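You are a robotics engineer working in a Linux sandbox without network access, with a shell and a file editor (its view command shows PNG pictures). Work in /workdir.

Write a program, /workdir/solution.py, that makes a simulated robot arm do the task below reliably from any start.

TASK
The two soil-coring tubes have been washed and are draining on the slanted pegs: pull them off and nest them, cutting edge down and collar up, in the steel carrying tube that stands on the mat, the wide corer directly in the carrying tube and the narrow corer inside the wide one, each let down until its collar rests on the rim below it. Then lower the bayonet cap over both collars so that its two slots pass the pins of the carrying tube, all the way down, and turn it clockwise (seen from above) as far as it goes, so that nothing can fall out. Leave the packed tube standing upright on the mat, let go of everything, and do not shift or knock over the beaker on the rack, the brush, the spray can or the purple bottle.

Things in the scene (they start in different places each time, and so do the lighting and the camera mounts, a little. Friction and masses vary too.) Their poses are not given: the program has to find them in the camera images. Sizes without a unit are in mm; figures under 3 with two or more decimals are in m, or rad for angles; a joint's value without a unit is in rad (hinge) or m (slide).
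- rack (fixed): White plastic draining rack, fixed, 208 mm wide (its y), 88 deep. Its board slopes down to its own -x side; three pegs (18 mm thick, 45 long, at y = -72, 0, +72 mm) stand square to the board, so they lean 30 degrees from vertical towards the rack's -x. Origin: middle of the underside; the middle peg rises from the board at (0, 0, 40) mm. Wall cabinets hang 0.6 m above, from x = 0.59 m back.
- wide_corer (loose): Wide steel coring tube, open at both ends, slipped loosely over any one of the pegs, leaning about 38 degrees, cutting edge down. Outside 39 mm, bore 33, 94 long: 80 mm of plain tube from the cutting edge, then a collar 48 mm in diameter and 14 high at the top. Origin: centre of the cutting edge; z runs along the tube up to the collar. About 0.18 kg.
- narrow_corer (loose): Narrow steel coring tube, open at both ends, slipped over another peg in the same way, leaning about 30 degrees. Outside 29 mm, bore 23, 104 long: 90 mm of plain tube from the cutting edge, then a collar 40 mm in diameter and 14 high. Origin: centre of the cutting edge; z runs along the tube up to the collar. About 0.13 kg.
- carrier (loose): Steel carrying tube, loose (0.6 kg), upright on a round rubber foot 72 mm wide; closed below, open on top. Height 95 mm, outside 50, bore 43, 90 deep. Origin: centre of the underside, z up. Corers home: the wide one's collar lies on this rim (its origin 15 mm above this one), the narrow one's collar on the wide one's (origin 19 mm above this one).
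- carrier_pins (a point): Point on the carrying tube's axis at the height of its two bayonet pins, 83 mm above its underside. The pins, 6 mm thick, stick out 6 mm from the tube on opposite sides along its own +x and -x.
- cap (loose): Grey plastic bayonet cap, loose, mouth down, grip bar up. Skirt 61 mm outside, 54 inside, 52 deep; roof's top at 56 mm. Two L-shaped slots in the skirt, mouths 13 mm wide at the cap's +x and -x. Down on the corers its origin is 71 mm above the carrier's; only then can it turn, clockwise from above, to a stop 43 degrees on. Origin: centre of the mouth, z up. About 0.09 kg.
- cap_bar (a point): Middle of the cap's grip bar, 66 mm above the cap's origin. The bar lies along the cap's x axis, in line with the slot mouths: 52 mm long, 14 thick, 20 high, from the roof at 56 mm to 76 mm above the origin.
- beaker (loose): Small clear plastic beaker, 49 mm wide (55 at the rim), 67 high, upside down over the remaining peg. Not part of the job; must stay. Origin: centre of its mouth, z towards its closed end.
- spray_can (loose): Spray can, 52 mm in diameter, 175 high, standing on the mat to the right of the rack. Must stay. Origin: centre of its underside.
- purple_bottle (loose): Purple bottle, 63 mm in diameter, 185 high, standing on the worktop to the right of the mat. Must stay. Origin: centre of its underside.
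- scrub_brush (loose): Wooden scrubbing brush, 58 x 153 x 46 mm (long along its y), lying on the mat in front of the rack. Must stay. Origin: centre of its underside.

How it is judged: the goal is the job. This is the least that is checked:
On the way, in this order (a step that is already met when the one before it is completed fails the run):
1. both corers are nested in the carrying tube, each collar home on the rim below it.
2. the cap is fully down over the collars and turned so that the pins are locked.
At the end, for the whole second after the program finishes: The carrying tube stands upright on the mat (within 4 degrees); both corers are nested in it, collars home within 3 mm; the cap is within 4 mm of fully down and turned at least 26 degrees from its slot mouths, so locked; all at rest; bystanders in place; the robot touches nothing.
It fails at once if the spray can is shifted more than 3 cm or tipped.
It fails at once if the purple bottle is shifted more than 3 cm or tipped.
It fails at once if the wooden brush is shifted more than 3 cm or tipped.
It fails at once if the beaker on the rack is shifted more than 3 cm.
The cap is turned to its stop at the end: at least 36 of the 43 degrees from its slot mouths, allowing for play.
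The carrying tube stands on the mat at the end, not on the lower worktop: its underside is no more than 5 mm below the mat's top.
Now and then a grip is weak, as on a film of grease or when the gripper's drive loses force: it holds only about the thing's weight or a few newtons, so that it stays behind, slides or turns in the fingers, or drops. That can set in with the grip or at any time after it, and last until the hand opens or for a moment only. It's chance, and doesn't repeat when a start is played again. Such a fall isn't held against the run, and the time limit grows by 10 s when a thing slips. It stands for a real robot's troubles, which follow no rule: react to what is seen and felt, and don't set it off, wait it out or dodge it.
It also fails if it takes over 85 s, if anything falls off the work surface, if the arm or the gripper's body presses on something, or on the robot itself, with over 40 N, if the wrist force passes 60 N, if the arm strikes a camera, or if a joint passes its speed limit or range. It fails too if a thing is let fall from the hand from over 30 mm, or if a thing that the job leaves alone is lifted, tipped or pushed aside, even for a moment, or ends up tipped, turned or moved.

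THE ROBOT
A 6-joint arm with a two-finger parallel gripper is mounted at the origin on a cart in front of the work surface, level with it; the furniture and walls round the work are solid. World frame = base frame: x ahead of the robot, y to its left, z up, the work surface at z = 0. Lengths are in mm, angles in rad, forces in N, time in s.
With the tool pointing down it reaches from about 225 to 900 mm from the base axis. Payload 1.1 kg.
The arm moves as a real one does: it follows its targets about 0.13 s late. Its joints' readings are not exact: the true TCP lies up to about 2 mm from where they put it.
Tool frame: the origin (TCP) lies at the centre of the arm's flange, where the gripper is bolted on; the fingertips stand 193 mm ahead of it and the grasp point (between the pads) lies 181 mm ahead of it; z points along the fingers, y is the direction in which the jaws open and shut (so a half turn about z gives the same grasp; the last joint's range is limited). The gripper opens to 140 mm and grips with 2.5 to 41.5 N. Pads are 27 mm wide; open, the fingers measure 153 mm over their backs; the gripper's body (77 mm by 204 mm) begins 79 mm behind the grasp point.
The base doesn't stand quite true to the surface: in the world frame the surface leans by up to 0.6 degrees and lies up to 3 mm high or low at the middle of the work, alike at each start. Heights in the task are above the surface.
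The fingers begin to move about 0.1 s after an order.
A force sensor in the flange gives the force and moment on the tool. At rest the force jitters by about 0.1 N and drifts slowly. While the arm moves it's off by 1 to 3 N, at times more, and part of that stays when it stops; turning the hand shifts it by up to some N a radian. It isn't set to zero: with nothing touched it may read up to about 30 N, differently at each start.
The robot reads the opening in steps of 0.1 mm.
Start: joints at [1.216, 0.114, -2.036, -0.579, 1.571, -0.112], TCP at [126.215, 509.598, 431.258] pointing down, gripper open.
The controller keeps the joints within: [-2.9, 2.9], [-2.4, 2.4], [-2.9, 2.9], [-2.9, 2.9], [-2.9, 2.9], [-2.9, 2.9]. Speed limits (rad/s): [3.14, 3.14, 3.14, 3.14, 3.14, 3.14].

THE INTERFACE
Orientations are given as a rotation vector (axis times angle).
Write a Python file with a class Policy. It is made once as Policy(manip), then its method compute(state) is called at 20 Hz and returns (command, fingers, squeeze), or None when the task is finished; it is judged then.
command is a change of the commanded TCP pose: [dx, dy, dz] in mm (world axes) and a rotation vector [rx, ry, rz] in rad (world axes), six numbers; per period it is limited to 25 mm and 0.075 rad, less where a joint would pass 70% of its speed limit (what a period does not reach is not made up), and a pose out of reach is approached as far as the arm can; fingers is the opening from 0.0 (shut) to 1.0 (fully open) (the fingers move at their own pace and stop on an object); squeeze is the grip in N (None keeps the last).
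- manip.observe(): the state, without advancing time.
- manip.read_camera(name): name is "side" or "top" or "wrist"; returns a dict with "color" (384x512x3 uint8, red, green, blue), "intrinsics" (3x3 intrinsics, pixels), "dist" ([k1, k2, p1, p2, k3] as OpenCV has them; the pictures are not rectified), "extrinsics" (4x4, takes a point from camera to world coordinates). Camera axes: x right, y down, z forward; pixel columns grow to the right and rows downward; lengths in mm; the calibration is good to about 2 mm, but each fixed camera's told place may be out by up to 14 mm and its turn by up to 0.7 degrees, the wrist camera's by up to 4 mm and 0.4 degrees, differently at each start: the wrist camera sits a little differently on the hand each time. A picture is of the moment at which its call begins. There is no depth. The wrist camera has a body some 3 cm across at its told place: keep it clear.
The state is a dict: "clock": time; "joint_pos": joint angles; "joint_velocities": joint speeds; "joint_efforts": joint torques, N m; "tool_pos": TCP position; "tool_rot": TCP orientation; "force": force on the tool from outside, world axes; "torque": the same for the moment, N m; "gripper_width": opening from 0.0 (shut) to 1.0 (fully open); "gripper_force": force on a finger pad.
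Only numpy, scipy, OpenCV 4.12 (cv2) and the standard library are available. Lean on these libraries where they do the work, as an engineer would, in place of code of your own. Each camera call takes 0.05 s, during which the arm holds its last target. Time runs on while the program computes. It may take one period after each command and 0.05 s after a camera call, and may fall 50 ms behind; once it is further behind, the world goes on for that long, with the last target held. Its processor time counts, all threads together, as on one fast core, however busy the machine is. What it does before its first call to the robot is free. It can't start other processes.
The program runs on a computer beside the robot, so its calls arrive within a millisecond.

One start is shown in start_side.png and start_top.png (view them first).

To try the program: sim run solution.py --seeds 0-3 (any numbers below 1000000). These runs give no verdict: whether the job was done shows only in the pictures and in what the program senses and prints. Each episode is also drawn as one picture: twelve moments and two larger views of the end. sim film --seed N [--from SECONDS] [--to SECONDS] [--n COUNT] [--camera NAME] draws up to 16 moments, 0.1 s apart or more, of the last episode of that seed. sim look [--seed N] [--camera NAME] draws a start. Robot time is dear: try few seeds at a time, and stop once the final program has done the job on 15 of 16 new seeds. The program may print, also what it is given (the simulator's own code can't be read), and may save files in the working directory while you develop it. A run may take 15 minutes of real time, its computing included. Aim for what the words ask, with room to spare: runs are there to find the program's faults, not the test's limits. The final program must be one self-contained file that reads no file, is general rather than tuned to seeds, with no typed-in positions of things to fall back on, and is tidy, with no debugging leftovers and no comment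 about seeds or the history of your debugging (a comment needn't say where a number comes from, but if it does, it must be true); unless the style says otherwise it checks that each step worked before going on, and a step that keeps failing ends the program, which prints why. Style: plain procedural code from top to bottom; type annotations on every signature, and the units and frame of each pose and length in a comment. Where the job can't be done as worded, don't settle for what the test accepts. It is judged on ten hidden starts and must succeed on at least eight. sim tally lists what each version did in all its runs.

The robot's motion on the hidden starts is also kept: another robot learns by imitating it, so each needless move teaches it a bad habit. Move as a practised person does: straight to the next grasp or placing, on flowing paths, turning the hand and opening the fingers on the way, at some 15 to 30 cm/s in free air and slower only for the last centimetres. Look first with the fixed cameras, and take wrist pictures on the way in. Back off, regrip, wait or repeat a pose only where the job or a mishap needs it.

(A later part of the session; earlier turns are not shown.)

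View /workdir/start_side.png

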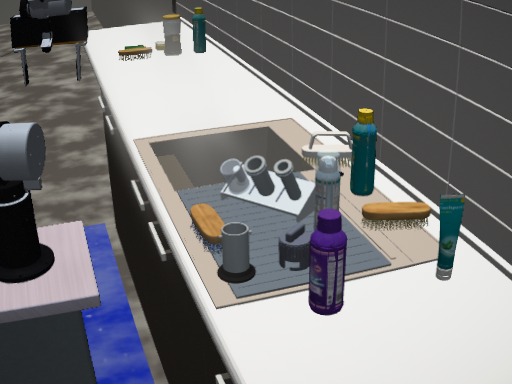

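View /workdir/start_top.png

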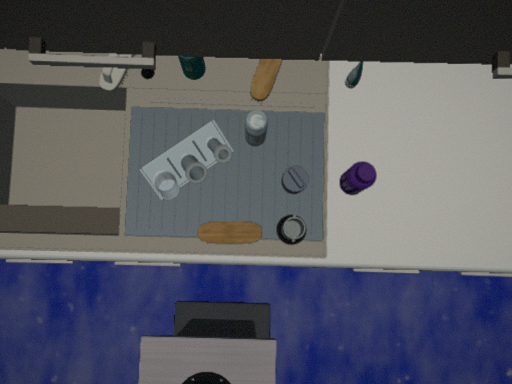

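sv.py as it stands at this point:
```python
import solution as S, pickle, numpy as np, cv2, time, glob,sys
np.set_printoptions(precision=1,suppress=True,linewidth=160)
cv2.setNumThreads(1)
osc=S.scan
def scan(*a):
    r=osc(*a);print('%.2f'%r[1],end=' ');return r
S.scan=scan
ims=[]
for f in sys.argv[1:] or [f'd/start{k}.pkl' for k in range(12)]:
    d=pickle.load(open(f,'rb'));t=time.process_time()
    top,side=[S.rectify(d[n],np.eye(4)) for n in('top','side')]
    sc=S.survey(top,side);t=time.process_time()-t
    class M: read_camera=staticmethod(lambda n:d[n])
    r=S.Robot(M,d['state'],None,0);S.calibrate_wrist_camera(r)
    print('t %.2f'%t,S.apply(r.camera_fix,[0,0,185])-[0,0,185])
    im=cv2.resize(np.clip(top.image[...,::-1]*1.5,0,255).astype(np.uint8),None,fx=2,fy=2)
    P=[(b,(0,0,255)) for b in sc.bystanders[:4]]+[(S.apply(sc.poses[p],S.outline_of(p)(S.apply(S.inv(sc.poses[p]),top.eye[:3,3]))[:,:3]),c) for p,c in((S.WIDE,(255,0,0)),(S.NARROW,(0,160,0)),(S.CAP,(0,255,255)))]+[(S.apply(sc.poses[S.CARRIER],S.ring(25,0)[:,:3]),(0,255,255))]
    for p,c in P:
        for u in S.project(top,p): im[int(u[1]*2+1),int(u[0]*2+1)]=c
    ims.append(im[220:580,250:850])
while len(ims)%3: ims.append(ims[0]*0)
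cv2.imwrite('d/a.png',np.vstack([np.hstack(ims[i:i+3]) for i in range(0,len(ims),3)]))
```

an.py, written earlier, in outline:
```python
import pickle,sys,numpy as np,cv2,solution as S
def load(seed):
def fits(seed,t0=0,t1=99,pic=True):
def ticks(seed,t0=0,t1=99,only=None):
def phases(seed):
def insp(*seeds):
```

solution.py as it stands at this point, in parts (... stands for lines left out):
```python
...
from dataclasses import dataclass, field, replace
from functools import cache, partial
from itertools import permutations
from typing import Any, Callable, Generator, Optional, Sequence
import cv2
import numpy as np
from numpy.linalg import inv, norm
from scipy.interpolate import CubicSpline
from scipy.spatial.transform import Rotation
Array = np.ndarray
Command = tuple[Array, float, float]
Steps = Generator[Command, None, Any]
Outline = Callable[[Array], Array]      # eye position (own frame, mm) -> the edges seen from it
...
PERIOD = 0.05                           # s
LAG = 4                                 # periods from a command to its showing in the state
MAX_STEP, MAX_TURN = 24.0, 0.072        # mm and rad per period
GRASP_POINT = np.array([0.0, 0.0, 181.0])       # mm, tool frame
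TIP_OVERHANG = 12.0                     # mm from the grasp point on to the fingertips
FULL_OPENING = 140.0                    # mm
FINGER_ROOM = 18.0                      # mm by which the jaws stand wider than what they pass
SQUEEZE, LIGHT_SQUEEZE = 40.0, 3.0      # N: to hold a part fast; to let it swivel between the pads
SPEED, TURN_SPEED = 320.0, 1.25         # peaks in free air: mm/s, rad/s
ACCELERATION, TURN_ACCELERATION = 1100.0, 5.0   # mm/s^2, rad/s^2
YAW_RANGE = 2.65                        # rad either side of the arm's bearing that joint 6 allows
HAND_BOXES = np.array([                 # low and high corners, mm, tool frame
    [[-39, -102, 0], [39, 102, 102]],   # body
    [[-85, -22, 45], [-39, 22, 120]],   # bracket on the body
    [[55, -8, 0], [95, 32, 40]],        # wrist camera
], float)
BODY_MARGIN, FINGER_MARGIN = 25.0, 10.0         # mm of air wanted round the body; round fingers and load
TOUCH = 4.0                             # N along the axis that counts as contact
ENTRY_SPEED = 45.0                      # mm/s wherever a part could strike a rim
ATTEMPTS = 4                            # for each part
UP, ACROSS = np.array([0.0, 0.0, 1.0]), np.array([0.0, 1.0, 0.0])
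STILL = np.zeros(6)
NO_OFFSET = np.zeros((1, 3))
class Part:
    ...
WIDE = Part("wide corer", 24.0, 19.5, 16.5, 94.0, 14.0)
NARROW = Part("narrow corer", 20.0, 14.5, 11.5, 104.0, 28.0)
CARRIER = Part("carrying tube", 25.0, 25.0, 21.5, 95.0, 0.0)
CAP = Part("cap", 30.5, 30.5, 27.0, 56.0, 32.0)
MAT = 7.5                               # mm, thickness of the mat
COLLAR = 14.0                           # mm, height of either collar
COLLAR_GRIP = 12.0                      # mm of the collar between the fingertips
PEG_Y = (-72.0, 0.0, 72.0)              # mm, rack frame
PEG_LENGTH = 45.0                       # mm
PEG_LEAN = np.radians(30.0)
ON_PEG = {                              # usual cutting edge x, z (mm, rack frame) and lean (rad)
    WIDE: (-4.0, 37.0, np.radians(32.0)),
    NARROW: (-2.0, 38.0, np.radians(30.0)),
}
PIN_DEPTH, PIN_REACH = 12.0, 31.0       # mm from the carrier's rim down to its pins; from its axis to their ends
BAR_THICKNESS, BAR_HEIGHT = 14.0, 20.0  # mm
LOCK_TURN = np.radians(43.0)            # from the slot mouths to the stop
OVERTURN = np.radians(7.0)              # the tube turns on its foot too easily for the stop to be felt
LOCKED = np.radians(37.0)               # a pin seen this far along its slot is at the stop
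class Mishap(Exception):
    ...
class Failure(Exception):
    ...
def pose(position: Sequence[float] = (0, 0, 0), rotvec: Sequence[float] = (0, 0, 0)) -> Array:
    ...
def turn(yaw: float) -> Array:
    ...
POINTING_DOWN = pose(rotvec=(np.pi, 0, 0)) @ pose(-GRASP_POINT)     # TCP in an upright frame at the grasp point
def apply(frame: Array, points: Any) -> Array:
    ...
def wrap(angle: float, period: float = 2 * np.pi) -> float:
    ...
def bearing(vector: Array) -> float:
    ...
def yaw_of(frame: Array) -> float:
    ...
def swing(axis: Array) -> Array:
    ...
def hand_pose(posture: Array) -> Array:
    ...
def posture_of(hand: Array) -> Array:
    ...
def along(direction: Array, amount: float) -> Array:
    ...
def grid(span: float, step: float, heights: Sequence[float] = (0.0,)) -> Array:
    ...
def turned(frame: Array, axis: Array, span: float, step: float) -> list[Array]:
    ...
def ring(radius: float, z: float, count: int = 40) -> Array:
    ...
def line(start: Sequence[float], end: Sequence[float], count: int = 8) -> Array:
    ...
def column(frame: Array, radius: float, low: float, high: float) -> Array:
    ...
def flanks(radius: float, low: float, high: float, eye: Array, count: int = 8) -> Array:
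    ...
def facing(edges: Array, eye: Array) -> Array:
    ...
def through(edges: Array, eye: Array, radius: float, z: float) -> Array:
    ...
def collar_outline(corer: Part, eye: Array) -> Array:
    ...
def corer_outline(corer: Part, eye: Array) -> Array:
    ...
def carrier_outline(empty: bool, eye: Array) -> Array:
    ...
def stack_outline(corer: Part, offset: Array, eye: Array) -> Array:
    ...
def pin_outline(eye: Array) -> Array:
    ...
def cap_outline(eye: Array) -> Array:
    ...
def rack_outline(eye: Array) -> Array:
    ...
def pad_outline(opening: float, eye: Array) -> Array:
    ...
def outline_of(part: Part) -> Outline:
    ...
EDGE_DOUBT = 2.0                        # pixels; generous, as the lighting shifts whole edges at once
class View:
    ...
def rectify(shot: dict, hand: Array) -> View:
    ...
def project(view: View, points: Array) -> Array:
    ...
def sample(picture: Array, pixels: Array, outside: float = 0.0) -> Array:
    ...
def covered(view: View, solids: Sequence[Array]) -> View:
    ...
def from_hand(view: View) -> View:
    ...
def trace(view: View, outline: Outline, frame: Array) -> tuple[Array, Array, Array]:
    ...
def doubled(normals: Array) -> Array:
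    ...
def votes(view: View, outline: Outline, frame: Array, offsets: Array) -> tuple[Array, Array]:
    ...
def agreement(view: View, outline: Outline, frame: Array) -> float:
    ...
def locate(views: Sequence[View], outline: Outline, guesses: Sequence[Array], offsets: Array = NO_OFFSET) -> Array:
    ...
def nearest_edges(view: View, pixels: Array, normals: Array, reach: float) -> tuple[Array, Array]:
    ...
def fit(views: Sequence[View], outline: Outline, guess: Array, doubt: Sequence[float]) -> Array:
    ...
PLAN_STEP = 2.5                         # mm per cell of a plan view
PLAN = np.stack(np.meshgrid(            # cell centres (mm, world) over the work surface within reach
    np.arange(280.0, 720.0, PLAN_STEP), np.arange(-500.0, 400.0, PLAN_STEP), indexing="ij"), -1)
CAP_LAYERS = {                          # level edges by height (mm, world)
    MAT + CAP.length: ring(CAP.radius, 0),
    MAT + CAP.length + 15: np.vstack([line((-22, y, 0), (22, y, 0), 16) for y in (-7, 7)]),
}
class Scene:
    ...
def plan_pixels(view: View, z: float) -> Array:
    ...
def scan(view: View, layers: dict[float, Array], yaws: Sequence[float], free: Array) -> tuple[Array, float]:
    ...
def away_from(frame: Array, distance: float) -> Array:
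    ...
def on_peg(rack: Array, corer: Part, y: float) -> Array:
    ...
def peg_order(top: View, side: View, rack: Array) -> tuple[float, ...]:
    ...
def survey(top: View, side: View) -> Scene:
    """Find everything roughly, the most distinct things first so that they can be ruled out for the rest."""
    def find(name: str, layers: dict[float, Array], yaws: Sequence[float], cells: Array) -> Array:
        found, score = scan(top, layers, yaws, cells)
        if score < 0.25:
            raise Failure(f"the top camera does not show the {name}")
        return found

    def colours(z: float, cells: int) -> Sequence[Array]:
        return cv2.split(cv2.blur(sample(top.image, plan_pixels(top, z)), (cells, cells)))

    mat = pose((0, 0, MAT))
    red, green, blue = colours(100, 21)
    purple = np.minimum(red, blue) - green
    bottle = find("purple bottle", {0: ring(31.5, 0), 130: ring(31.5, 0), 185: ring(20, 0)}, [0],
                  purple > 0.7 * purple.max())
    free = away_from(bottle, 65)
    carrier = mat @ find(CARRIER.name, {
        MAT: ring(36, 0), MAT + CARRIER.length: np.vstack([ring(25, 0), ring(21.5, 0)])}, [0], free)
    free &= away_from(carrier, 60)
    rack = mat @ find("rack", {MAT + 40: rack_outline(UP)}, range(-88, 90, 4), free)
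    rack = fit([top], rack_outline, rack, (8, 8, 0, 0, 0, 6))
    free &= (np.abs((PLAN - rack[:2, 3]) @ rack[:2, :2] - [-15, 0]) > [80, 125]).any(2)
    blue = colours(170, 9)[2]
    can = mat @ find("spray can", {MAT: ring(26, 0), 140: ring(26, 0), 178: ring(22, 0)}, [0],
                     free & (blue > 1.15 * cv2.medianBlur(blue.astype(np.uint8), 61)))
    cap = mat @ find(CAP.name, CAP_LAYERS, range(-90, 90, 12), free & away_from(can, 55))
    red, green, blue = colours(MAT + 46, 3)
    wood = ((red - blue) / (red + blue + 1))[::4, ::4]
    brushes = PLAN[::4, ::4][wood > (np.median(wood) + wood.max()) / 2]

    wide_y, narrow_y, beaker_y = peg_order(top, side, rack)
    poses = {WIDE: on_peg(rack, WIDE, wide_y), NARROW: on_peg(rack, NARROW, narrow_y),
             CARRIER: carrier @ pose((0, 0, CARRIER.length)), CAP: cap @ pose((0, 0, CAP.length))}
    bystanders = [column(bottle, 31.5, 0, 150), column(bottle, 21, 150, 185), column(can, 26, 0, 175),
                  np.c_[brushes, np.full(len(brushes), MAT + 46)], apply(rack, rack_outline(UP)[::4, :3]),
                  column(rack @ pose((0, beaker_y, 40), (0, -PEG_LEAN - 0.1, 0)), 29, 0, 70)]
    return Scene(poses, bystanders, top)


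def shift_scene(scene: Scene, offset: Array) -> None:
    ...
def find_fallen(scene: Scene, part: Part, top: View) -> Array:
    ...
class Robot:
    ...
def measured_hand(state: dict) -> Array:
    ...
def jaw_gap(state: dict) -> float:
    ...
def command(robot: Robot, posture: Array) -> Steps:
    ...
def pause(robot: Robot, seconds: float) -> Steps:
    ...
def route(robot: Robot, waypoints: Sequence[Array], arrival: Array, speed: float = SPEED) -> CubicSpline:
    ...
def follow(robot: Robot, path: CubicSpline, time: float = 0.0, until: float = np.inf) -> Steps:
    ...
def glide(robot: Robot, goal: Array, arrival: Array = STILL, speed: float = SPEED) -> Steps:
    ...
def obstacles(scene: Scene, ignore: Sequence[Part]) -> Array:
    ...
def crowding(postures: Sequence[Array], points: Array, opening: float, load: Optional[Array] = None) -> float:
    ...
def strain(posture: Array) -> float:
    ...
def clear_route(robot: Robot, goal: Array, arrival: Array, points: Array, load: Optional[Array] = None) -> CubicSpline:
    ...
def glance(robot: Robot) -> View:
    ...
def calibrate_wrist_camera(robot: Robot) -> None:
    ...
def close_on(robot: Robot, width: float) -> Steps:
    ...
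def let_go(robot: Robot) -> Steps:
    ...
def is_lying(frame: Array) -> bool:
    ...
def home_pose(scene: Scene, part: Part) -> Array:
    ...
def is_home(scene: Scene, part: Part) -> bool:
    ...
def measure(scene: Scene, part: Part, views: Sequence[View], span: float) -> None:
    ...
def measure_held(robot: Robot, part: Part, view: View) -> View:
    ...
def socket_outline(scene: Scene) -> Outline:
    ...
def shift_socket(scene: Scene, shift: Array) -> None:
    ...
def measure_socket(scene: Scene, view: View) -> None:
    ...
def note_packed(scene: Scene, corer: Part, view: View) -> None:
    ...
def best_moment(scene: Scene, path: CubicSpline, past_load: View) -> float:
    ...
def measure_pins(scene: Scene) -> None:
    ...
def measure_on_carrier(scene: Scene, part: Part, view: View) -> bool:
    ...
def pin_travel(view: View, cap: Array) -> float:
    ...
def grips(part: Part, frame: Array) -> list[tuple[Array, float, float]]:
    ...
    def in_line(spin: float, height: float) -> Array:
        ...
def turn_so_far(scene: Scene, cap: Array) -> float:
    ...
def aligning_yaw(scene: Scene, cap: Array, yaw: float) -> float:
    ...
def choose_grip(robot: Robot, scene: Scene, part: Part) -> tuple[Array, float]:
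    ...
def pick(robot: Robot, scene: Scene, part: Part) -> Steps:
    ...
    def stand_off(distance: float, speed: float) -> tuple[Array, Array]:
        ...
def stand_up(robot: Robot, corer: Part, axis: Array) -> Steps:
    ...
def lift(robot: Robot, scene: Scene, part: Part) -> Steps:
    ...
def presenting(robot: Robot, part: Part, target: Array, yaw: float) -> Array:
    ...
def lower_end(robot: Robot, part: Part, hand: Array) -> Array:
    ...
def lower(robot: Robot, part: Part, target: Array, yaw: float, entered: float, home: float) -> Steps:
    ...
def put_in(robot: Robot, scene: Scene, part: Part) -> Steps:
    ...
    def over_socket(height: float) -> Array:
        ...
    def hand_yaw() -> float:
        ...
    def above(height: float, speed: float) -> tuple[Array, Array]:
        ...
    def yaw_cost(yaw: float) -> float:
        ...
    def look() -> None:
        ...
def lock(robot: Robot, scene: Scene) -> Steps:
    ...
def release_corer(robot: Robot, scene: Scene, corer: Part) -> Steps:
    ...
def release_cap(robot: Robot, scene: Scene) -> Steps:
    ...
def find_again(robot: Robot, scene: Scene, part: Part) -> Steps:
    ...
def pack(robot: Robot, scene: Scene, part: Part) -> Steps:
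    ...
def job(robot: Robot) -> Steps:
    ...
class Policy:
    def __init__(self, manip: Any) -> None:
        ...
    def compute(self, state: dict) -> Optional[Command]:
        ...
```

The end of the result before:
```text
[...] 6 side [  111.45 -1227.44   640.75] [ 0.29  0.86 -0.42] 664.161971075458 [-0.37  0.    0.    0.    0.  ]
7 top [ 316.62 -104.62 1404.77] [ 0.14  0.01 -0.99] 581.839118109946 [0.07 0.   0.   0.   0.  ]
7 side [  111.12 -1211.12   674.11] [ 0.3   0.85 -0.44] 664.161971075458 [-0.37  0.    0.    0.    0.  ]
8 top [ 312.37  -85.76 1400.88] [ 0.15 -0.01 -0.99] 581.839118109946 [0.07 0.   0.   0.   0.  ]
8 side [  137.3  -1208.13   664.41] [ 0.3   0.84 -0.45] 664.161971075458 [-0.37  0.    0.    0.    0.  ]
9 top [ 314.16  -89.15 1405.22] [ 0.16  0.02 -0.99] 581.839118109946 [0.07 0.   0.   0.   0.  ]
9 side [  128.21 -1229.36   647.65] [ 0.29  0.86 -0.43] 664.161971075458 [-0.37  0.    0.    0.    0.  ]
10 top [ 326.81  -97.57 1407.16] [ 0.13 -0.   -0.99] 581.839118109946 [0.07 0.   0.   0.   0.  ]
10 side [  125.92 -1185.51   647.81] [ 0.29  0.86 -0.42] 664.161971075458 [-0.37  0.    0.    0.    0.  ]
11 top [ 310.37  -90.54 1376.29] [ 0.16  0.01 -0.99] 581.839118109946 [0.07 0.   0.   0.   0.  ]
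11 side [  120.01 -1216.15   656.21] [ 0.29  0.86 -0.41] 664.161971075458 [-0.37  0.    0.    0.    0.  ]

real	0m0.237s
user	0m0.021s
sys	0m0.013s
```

```bash
cd /workdir && cat > cap1.py <<'P'
import pickle, os, time
class Policy:
    def __init__(s, manip): s.m=manip
    def compute(s, st):
        d={n:s.m.read_camera(n) for n in ("top","side","wrist")}; d['state']=st
        f='/workdir/d/tmp_%d_%d.pkl'%(os.getpid(),time.time_ns()); pickle.dump(d,open(f,'wb')); print('LOG',f)
P
sim run cap1.py --seeds 12-59 > d/out2.txt 2>&1; python3 - <<'P'
import re,os
t=open('/workdir/d/out2.txt').read()
for m in re.finditer(r'seed (\d+): .*?LOG (\S+)',t,re.S): os.rename(m.group(2),f'/workdir/d/start{m.group(1)}.pkl')
P
head -4 d/out2.txt; python3 sv.py $(for k in $(seq 12 35); do echo d/start$k.pkl; done); cp d/a.png d/b.png;  python3 sv.py $(for k in $(seq 36 59); do echo d/start$k.pkl; done)
```

```text
seed 12: ran (1.45 s)
  peaks (forces smoothed over 0.04 s; joint_speed as a share of its limit): {'wrist_N': 0.02, 'joint_speed': 0.0}
  printed:
    LOG /workdir/d/tmp_2986_1799224089025443222.pkl
0.69 0.72 0.62 0.61 0.74 t 0.79 [-1.6 -0.2  2.7]
0.67 0.72 0.66 0.65 0.67 t 0.77 [-0.3 -2.8  1.7]
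0.70 0.74 0.71 0.65 0.61 t 0.72 [ 1.4 -1.5  0.8]
0.67 0.75 0.68 0.60 0.66 t 0.78 [-0.8  3.1  2.7]
0.71 0.72 0.66 0.68 0.64 t 0.80 [ 1.9 -0.1  2.1]
0.72 0.73 0.63 0.63 0.68 t 0.77 [-2.8  0.8 -1.3]
0.69 0.78 0.74 0.68 0.62 t 0.82 [ 2.  -1.2  2.7]
0.71 0.70 0.75 0.66 0.71 t 0.78 [0.5 1.5 0. ]
0.67 0.72 0.71 0.63 0.57 t 0.78 [-0.3 -0.8  1.6]
0.67 0.74 0.62 0.64 0.67 t 0.79 [-1.6 -0.9  1. ]
0.68 0.74 0.66 0.64 0.67 t 0.73 [ 1.2 -1.2 -1.3]
0.69 0.71 0.61 0.56 0.60 t 0.74 [ 0.4 -1.1  3.3]
0.67 0.75 0.62 0.58 0.67 t 0.76 [-3.3  2.  -2.7]
0.66 0.79 0.68 0.64 0.52 t 0.78 [ 1.5  1.5 -0.7]
0.70 0.73 0.65 0.59 0.65 t 0.73 [2.8 0.3 1.2]
0.70 0.75 0.67 0.73 0.61 t 0.78 [-0.4 -3.2 -1.5]
0.71 0.74 0.64 0.64 0.68 t 0.76 [-2.1  1.  -1.6]
0.72 0.77 0.71 0.59 0.65 t 0.78 [ 2.  -1.   1.9]
0.67 0.78 0.73 0.54 0.60 t 0.79 [ 1.9 -0.6 -1.6]
0.68 0.77 0.59 0.60 0.73 t 0.75 [-2.3 -3.7  0.4]
0.72 0.76 0.60 0.65 0.67 t 0.76 [-0.7  0.   1.9]
0.71 0.71 0.70 0.62 0.63 t 0.77 [-4.  -0.6 -0.5]
0.67 0.73 0.67 0.61 0.64 t 0.73 [2.2 0.8 0.4]
0.73 0.74 0.61 0.66 0.77 t 0.79 [ 2.1 -1.3 -2.5]
0.70 0.74 0.69 0.66 0.61 t 0.73 [-0.8 -2.1 -1.8]
0.71 0.71 0.62 0.59 0.64 t 0.68 [ 0.6  0.3 -2.6]
0.66 0.73 0.62 0.66 0.71 t 0.68 [ 1.5 -1.7  0.1]
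0.70 0.69 0.67 0.65 0.68 t 0.63 [-1.7 -2.3  0.1]
0.71 0.70 0.73 0.64 0.65 t 0.64 [ 0.4  2.1 -2.9]
0.71 0.74 0.66 0.66 0.66 t 0.61 [-2.3 -0.8  2.7]
0.70 0.76 0.58 0.58 0.68 t 0.66 [ 0.2  0.6 -0.6]
0.69 0.74 0.63 0.58 0.70 t 0.62 [-3.1 -0.6  0.7]
0.68 0.73 0.69 0.62 0.61 t 0.63 [0.3 1.9 2.6]
0.72 0.75 0.61 0.69 0.59 t 0.63 [ 1.6 -0.5 -1.2]
0.71 0.69 0.71 0.67 0.65 t 0.61 [-2.7 -0.3  0.3]
0.69 0.71 0.66 0.67 0.69 t 0.72 [-1.7 -0.2 -2.8]
0.69 0.73 0.65 0.67 0.66 t 0.74 [-3.7  1.7 -1.4]
0.68 0.74 0.73 0.65 0.65 t 0.75 [-1.9 -2.   0.6]
0.70 0.78 0.66 0.65 0.62 t 0.73 [-0.7 -2.2  0.5]
0.70 0.75 0.63 0.63 0.64 t 0.71 [-1.2  0.1 -4.8]
0.71 0.70 0.68 0.64 0.55 t 0.76 [ 2.3 -0.2 -3. ]
0.70 0.77 0.72 0.61 0.61 t 0.82 [-1.2  0.  -1.8]
0.71 0.78 0.68 0.59 0.66 t 0.76 [-0.3  1.1 -3.8]
0.70 0.78 0.69 0.67 0.68 t 0.74 [-2.3 -0.3  1.3]
0.68 0.79 0.70 0.65 0.56 t 0.76 [-2.8 -1.9 -1.4]
0.69 0.66 0.68 0.66 0.66 t 0.75 [-2.4 -0.7  1.5]
0.70 0.71 0.72 0.64 0.63 t 0.79 [-2.2  0.7  0.1]
0.67 0.75 0.67 0.61 0.70 t 0.71 [-1.7 -0.  -2.2]
```

```bash
cd /workdir && cat > sv2.py <<'P'
import solution as S, pickle, numpy as np, cv2, sys, an
np.set_printoptions(precision=0,suppress=True,linewidth=200)
def info(top,side):
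    sc=S.survey(top,side);return ' '.join(str(sc.poses[p][:2,3]) for p in sc.poses)+' bottle %s can %s'%(sc.bystanders[0].mean(0)[:2],sc.bystanders[2].mean(0)[:2])
for k in range(60):
    d=pickle.load(open(f'd/start{k}.pkl','rb'));print(k,info(*[S.rectify(d[n],np.eye(4)) for n in('top','side')]))
sh=[l for l in an.load(20) if l[0]=='shot'];print('run20',info(*[S.rectify(s[2],s[3]) for s in sh[:2]]))
P
python3 sv2.py
```

View /workdir/d/b.png

```text
0 [558. -23.] [517.  37.] [ 415. -172.] [ 538. -235.] bottle [ 522. -328.] can [ 640. -100.]
1 [447. 115.] [567.  34.] [ 518. -198.] [ 398. -188.] bottle [ 468. -318.] can [632. -75.]
2 [490.  13.] [543. -35.] [ 532. -248.] [ 425. -230.] bottle [ 528. -348.] can [ 628. -102.]
3 [461.  99.] [503.  41.] [ 422. -185.] [ 548. -220.] bottle [ 530. -332.] can [650. -98.]
4 [556.  -6.] [472. 111.] [ 528. -180.] [ 405. -160.] bottle [ 530. -322.] can [608. -92.]
5 [520.  59.] [474. 114.] [ 420. -205.] [ 528. -198.] bottle [ 535. -325.] can [615. -95.]
6 [556.  10.] [463. 120.] [ 415. -198.] [ 542. -168.] bottle [ 542. -328.] can [ 618. -105.]
7 [506.  30.] [456.  82.] [ 418. -182.] [ 548. -210.] bottle [ 535. -338.] can [628. -98.]
8 [563.  10.] [506.  54.] [ 540. -200.] [ 418. -215.] bottle [ 490. -338.] can [ 625. -115.]
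9 [546.  30.] [489.  74.] [ 542. -180.] [ 432. -175.] bottle [ 518. -320.] can [660. -88.]
10 [481.  92.] [524.  35.] [ 420. -218.] [ 545. -218.] bottle [ 508. -322.] can [642. -92.]
11 [425. 107.] [466.  48.] [ 532. -222.] [ 400. -202.] bottle [ 520. -335.] can [610. -98.]
12 [536.  23.] [448. 137.] [ 410. -192.] [ 530. -215.] bottle [ 535. -320.] can [640. -95.]
13 [589.  20.] [542.  75.] [ 552. -208.] [ 432. -190.] bottle [ 525. -315.] can [648. -85.]
14 [470.  82.] [588.  -1.] [ 410. -185.] [ 548. -198.] bottle [ 538. -320.] can [625. -80.]
15 [555.  13.] [513.  72.] [ 538. -165.] [ 408. -170.] bottle [ 510. -330.] can [648. -88.]
16 [548. -26.] [451.  81.] [ 522. -228.] [ 412. -180.] bottle [ 480. -340.] can [ 618. -115.]
17 [461.  85.] [510.  32.] [ 402. -222.] [ 510. -218.] bottle [ 455. -322.] can [615. -85.]
18 [543.  10.] [458. 126.] [ 425. -220.] [ 542. -182.] bottle [ 508. -318.] can [618. -83.]
19 [549.  28.] [464. 144.] [ 550. -155.] [ 430. -178.] bottle [ 558. -312.] can [637. -80.]
20 [494.  24.] [442.  74.] [570.   8.] [ 402. -190.] bottle [ 478. -340.] can [ 615. -108.]
21 [576.   7.] [490. 123.] [ 428. -208.] [ 548. -198.] bottle [ 505. -322.] can [637. -90.]
22 [447.  62.] [501.  15.] [ 400. -182.] [ 532. -178.] bottle [ 495. -335.] can [ 625. -102.]
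23 [557. -13.] [472. 104.] [ 408. -218.] [ 540. -192.] bottle [ 472. -338.] can [ 640. -102.]
24 [438.  99.] [490.  50.] [ 518. -175.] [ 405. -220.] bottle [ 450. -312.] can [618. -90.]
25 [426.  62.] [525. -43.] [ 402. -195.] [ 522. -215.] bottle [ 445. -335.] can [ 618. -100.]
26 [441.  76.] [552. -16.] [ 390. -205.] [ 515. -160.] bottle [ 455. -320.] can [625. -85.]
27 [474.  83.] [523.  29.] [ 418. -210.] [ 552. -205.] bottle [ 548. -325.] can [632. -95.]
28 [558.  28.] [515.  86.] [ 538. -218.] [ 422. -200.] bottle [ 480. -310.] can [630. -88.]
29 [523. -11.] [428.  98.] [ 542. -168.] [ 405. -172.] bottle [ 470. -330.] can [632. -88.]
30 [429.  74.] [536. -22.] [ 405. -198.] [ 535. -228.] bottle [ 530. -338.] can [ 630. -105.]
31 [491.  73.] [542.  22.] [ 425. -222.] [ 540. -170.] bottle [ 478. -325.] can [648. -92.]
32 [538.  19.] [490.  73.] [ 525. -195.] [ 415. -175.] bottle [ 460. -310.] can [630. -70.]
33 [546.  -7.] [500.  48.] [ 532. -205.] [ 400. -178.] bottle [ 470. -335.] can [622. -92.]
34 [482.  46.] [427.  93.] [ 528. -182.] [ 418. -180.] bottle [ 532. -338.] can [ 628. -113.]
35 [448.  73.] [568.  -7.] [ 538. -228.] [ 402. -235.] bottle [ 548. -335.] can [625. -92.]
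36 [537. -22.] [438.  82.] [ 528. -188.] [ 405. -225.] bottle [ 490. -340.] can [ 625. -102.]
37 [531.  49.] [587.   3.] [ 425. -218.] [ 535. -215.] bottle [ 462. -325.] can [652. -92.]
38 [465.  83.] [574. -12.] [ 538. -165.] [ 422. -190.] bottle [ 528. -320.] can [630. -92.]
39 [461.  93.] [557. -14.] [ 548. -232.] [ 412. -210.] bottle [ 505. -340.] can [ 630. -100.]
40 [453. 101.] [537. -16.] [ 525. -235.] [ 385. -220.] bottle [ 460. -338.] can [ 612. -113.]
41 [468.  99.] [583.  13.] [ 532. -220.] [ 405. -165.] bottle [ 528. -328.] can [610. -88.]
42 [587. -18.] [476.  74.] [ 415. -225.] [ 550. -200.] bottle [ 458. -342.] can [ 650. -102.]
43 [521.  17.] [462.  59.] [ 545. -192.] [ 415. -230.] bottle [ 525. -330.] can [642. -83.]
44 [508.  22.] [568. -17.] [ 548. -218.] [ 430. -232.] bottle [ 488. -322.] can [ 640. -100.]
45 [589. -16.] [532.  28.] [ 435. -212.] [ 552. -245.] bottle [ 478. -348.] can [ 630. -105.]
46 [586. -40.] [532.   7.] [ 535. -218.] [ 420. -182.] bottle [ 518. -340.] can [ 622. -100.]
47 [528.  77.] [485. 135.] [ 425. -190.] [ 560. -208.] bottle [ 532. -315.] can [630. -83.]
48 [462.  78.] [572. -15.] [ 418. -195.] [ 542. -248.] bottle [ 475. -342.] can [ 637. -110.]
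49 [506.  45.] [560.  -3.] [ 422. -190.] [ 545. -232.] bottle [ 518. -322.] can [620. -90.]
50 [457.  81.] [578.   2.] [ 392. -175.] [ 510. -205.] bottle [ 468. -338.] can [ 602. -110.]
51 [479.  99.] [570. -12.] [ 538. -182.] [ 408. -195.] bottle [ 495. -320.] can [615. -92.]
52 [555. -22.] [514.  37.] [ 412. -218.] [ 532. -218.] bottle [ 518. -348.] can [ 637. -118.]
53 [550.  -6.] [490.  34.] [ 525. -190.] [ 405. -190.] bottle [ 538. -332.] can [ 635. -102.]
54 [452.  82.] [559. -15.] [ 420. -182.] [ 550. -198.] bottle [ 558. -340.] can [ 625. -108.]
55 [508.  67.] [554.  11.] [ 390. -165.] [ 535. -208.] bottle [ 452. -330.] can [ 602. -100.]
56 [591. -45.] [479.  46.] [ 430. -172.] [ 542. -192.] bottle [ 535. -335.] can [ 632. -108.]
57 [518.  41.] [470.  95.] [ 538. -198.] [ 415. -185.] bottle [ 540. -322.] can [632. -95.]
58 [451. 111.] [543.   1.] [ 535. -205.] [ 420. -175.] bottle [ 502. -342.] can [ 622. -110.]
59 [461. 101.] [559.  -4.] [ 530. -222.] [ 418. -242.] bottle [ 512. -335.] can [ 637. -108.]
run20 [494.  24.] [442.  74.] [570.   8.] [ 402. -190.] bottle [ 478. -340.] can [ 615. -108.]
```

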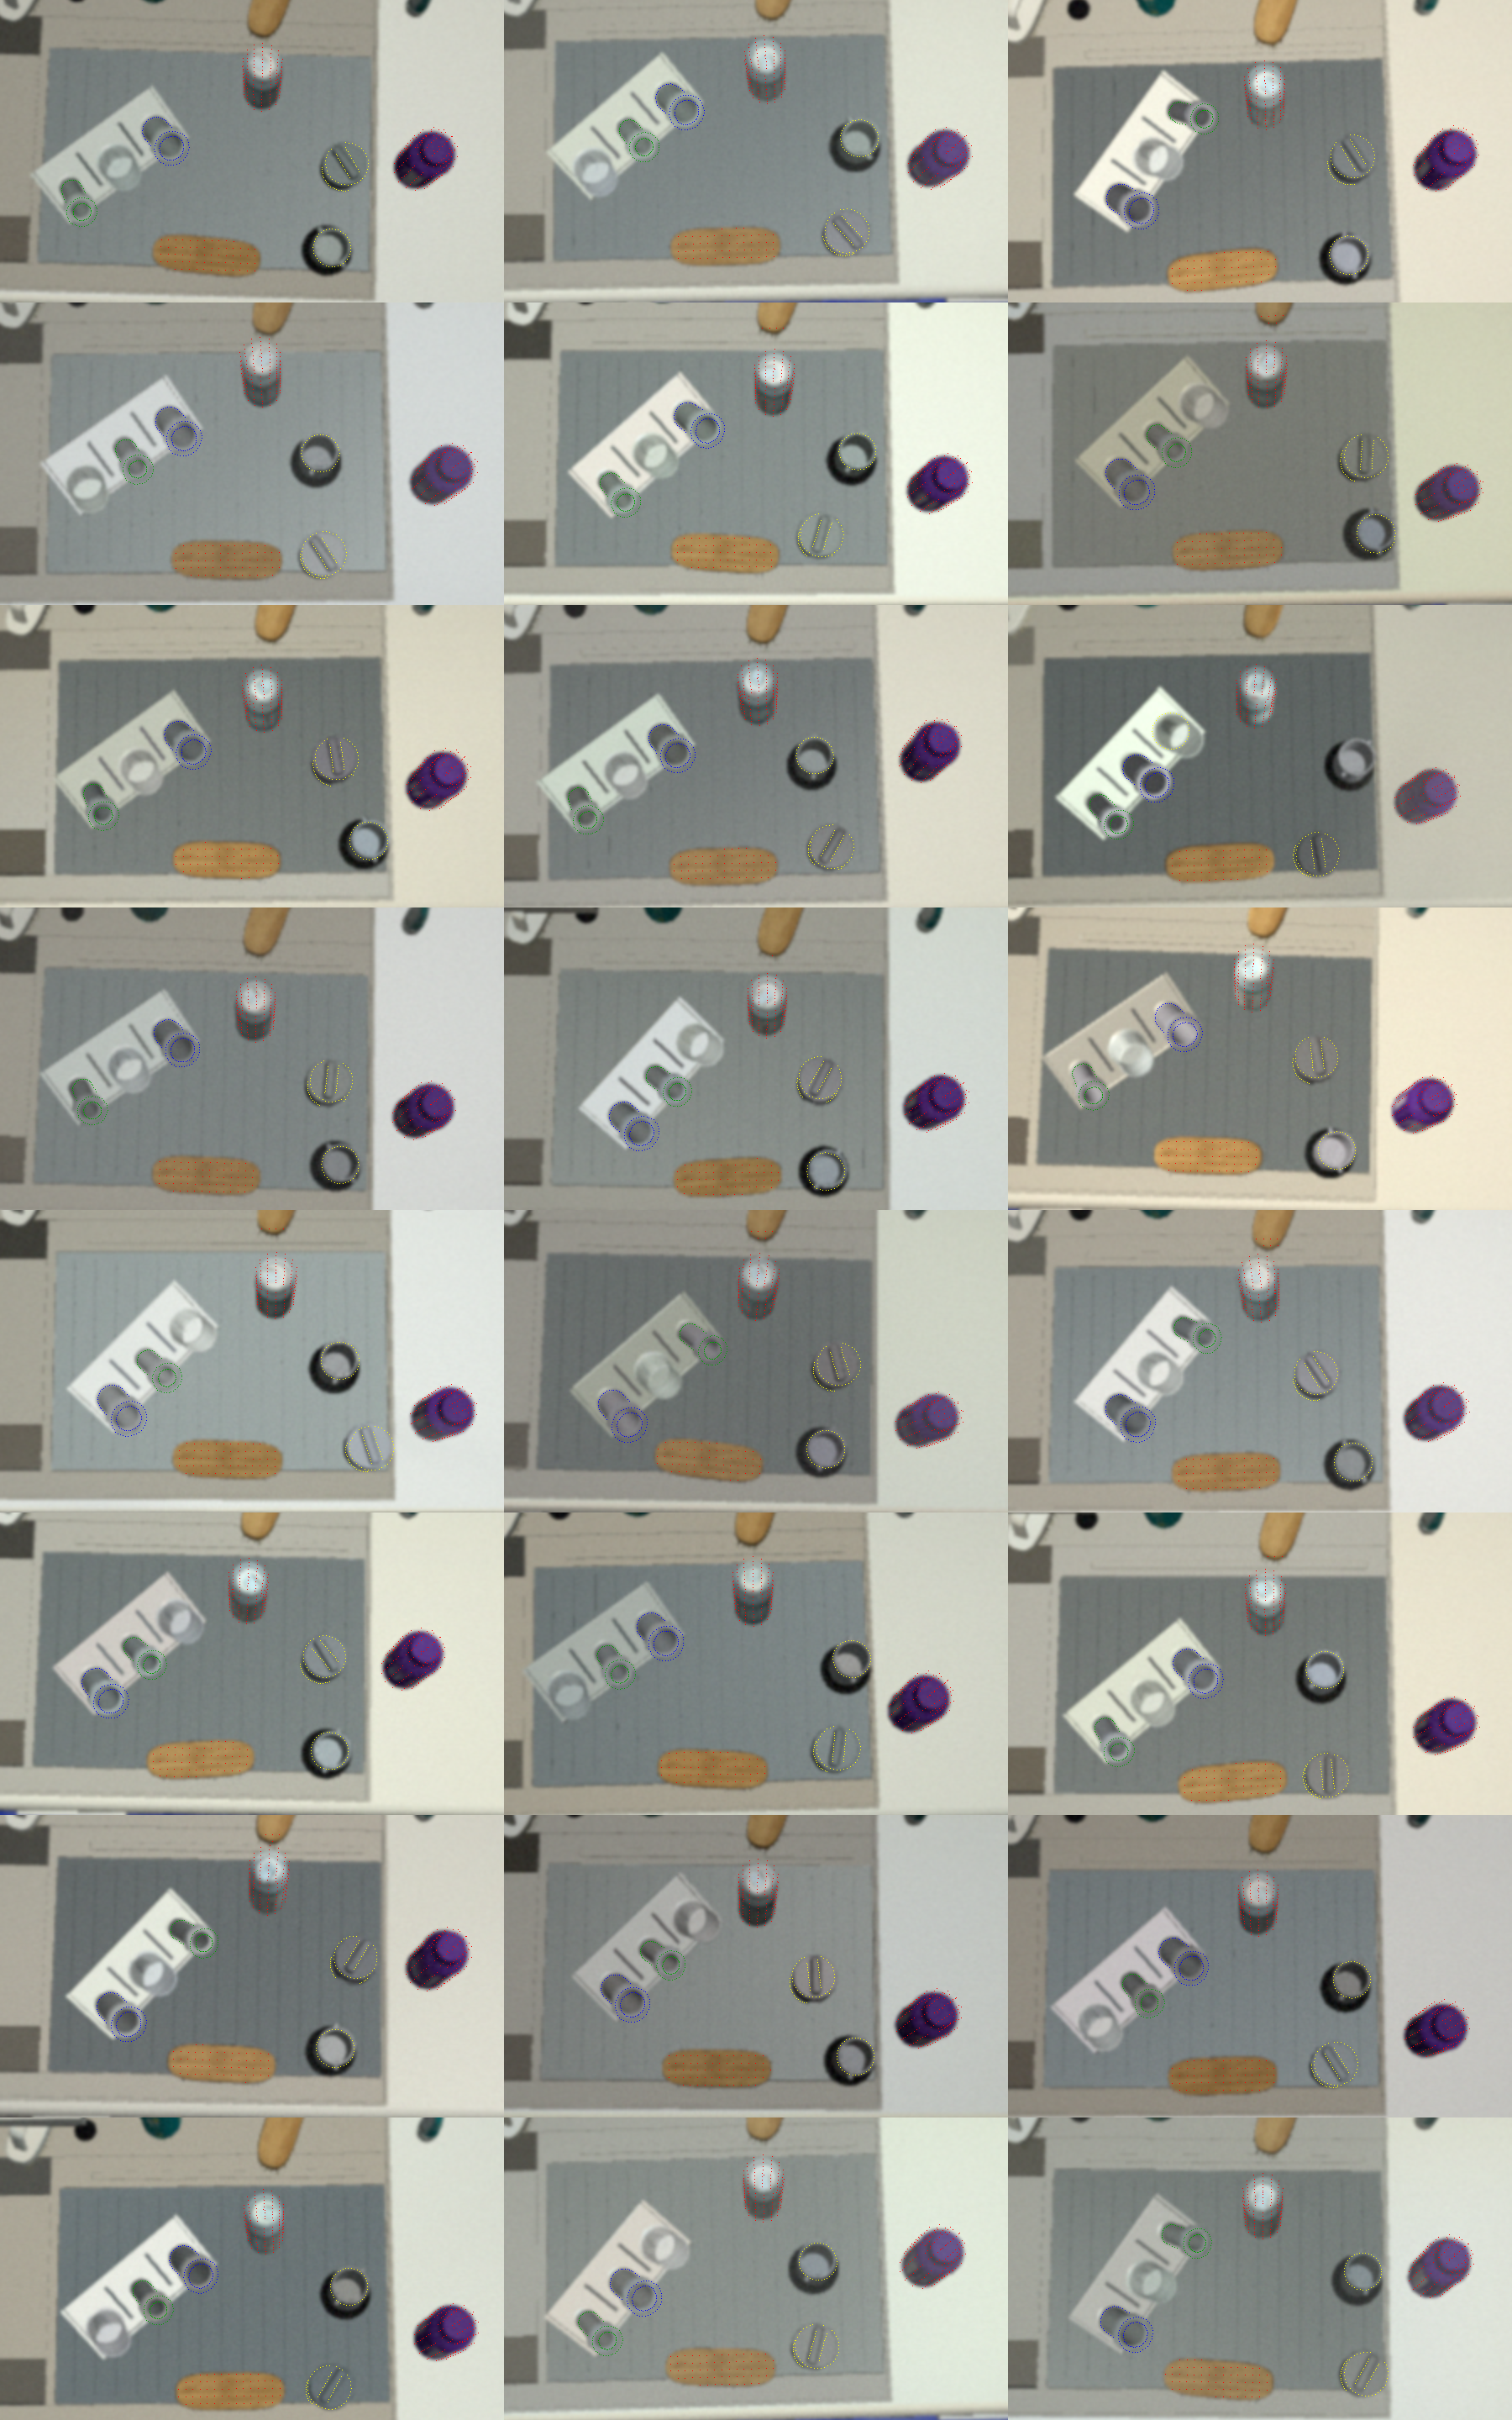

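```bash
cd /workdir && python3 - <<'P'
s=open('solution.py').read()
def rep(a,b):
    global s
    assert s.count(a)==1,(s.count(a),a)
    s=s.replace(a,b)
c='''    carrier = mat @ find(CARRIER.name, {
        MAT: ring(36, 0), MAT + CARRIER.length: np.vstack([ring(25, 0), ring(21.5, 0)])}, [0], free)
    free &= away_from(carrier, 60)
'''
rep(c,'')
rep('''    blue = colours(170, 9)[2]
''',c+'''    blue = colours(170, 9)[2]
''')
rep('''        look()
        short =''','''        look()
        if CARRIER not in scene.measured:
            raise Failure(f"the wrist camera does not show the {CARRIER.name} where it should be")
        short =''')
open('solution.py','w').write(s)
P
cat > sv3.py <<'P'
import solution as S, pickle, numpy as np, cv2, sys
np.set_printoptions(precision=2,suppress=True,linewidth=200)
osc=S.scan;row=[]
def scan(v,l,y,f):
    r=osc(v,l,y,f);r2=osc(v,l,y,f&S.away_from(r[0],25));row.append((r[1],r2[1],*r[0][:2,3]));return r
S.scan=scan
oa=S.agreement;ag=[]
def agreement(*a):
    r=oa(*a);ag.append(r);return r
S.agreement=agreement
R=[];M=[]
for k in range(60):
    d=pickle.load(open(f'd/start{k}.pkl','rb'));row.clear();ag.clear();S.survey(*[S.rectify(d[n],np.eye(4)) for n in('top','side')]);R.append(np.array(row))
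    a=np.array(ag).reshape(2,3,2).sum(2);o=sorted(a[0,i]+a[1,j] for i in range(3) for j in range(3) if i!=j);M.append(o[-1]-o[-2])
R=np.array(R)
for i,n in enumerate('bottle rack carrier can cap'.split()):
    m=R[:,i,0]-R[:,i,1];o=np.argsort(m)[:5];print(n,'margins',m[o],o,'median %.2f'%np.median(m),'range',R[:,i,2:].min(0),R[:,i,2:].max(0))
print('pegs',np.sort(M)[:6],np.argsort(M)[:6],np.median(M))
P
python3 sv3.py
```

```bash
cd /workdir && cat > pins.py <<'P'
import an,numpy as np,cv2,solution as S,glob,re,pickle,os
from solution import *
data=pickle.load(open('d/pins.pkl','rb')) if os.path.exists('d/pins.pkl') else {}
for f in glob.glob('d/s[0-9]*.pkl'):
    seed=int(re.findall(r'\d+',f)[0]);L=an.load(seed);shots={l[1]:l for l in L if l[0]=='shot'}
    for l in L:
        if l[0]=='inspect': data[seed,round(shots[l[1]][4]['clock'],2)]=(shots[l[1]][2],shots[l[1]][3],l[2],l[3],l[4])
pickle.dump(data,open('d/pins.pkl','wb'))
ims=[]
for k in sorted(data):
    shot,hand,eye,cap,r=data[k];v=rectify(shot,hand);v.eye=eye
    e=bearing(apply(inv(cap),v.eye[:3,3]));mouth=e-wrap(e-LOCK_TURN/2,np.pi)-LOCK_TURN/2
    A=np.radians(np.arange(-20,70,.25));Z=np.arange(-28,-60,-.2)
    P=np.stack(np.broadcast_arrays(29*np.cos(mouth+A)[None],29*np.sin(mouth+A)[None],Z[:,None]),-1)
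    im=np.clip(sample(v.image,project(v,apply(cap,P)))[...,::-1]*1.5,0,255).astype(np.uint8)
    new=np.degrees(S.pin_travel(v,cap))
    cv2.line(im,(0,65),(15,65),(0,0,255));x=int((new+20)*4);cv2.line(im,(x,18),(x,35),(0,0,255));cv2.line(im,(252,150),(252,160),(0,255,0))
    cv2.putText(im,'%d old %.0f new %.0f z%.1f'%(k[0],np.degrees(r),new,cap[2,3]),(3,14),0,.5,(0,255,255));ims.append(im)
while len(ims)%4: ims.append(ims[0]*0)
cv2.imwrite('d/b.png',np.vstack([np.hstack(ims[i:i+4]) for i in range(0,len(ims),4)]))
P
python3 pins.py; python3 an.py fits 19 22 30
```

View /workdir/d/b.png

View /workdir/d/a.png

```text
bottle margins [0.41 0.43 0.44 0.44 0.45] [44  1 10 41 20] median 0.67 range [ 445.  -347.5] [ 557.5 -310. ]
rack margins [0.12 0.13 0.15 0.16 0.16] [32  3 42 37 21] median 0.20 range [512.5  45. ] [585.  122.5]
carrier margins [0.03 0.03 0.03 0.03 0.05] [47 19 39 58 45] median 0.10 range [ 390.  -247.5] [ 552.5 -155. ]
can margins [0.21 0.25 0.27 0.28 0.31] [ 1 23 10 30 53] median 0.44 range [ 602.5 -117.5] [660. -70.]
cap margins [0.11 0.12 0.12 0.14 0.15] [56 52 25 20 45] median 0.22 range [ 385.  -247.5] [ 560. -160.]
pegs [0.48 0.58 0.68 0.68 0.79 0.82] [11 50 45 23 52  3] 1.117206707446827
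```

```text
22.62 measure_on_car n1 [ 540.5 -181.5  134.6] axis [0. 0.] yaw -53.6 d [-0.6  0.7  0. ] score 0.57
22.62 measure_on_car n1 [ 537.4 -176.2  149.5] axis [0. 0.] yaw -57.0 d [ 0.8 -0.  -0.1] score 0.33
23.13 measure_on_car n1 [ 539.3 -181.7  134.6] axis [0. 0.] yaw -56.0 d [ 0.2 -0.2  0. ] score 0.53
23.13 measure_on_car n1 [ 545.9 -188.9  149.5] axis [0. 0.] yaw -54.2 d [-0.6  0.  -0.1] score 0.54
24.02 measure        n1 [ 537.3 -180.5  134.7] axis [0. 0.] yaw -55.7 d [ 0.1 -0.8  0.1] score 0.71
24.37 measure        n2 [ 537.4 -180.6  134.9] axis [0. 0.] yaw -55.6 d [ 0.1 -0.2  0.2] score 0.70
27.02 measure_on_car n1 [ 538.2 -183.4  134.7] axis [0. 0.] yaw -70.9 d [-1.1 -0.2  0.1] score 0.58
27.02 measure_on_car n1 [ 541.2 -191.1  149.4] axis [0. 0.] yaw -71.4 d [ 0.5 -0.4 -0.2] score 0.55
27.52 measure_on_car n1 [ 538.  -183.3  134.6] axis [0. 0.] yaw -72.0 d [-0.2  0.   0.1] score 0.61
27.52 measure_on_car n1 [ 541.7 -192.3  149.4] axis [0. 0.] yaw -72.0 d [ 0.5  0.1 -0.1] score 0.57
28.39 measure        n1 [ 536.8 -181.5  134.7] axis [0. 0.] yaw -72.4 d [-0.2 -0.1  0.1] score 0.74
28.74 measure        n2 [ 536.7 -181.4  134.9] axis [0. 0.] yaw -71.8 d [-0.2 -0.9  0.1] score 0.68
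```

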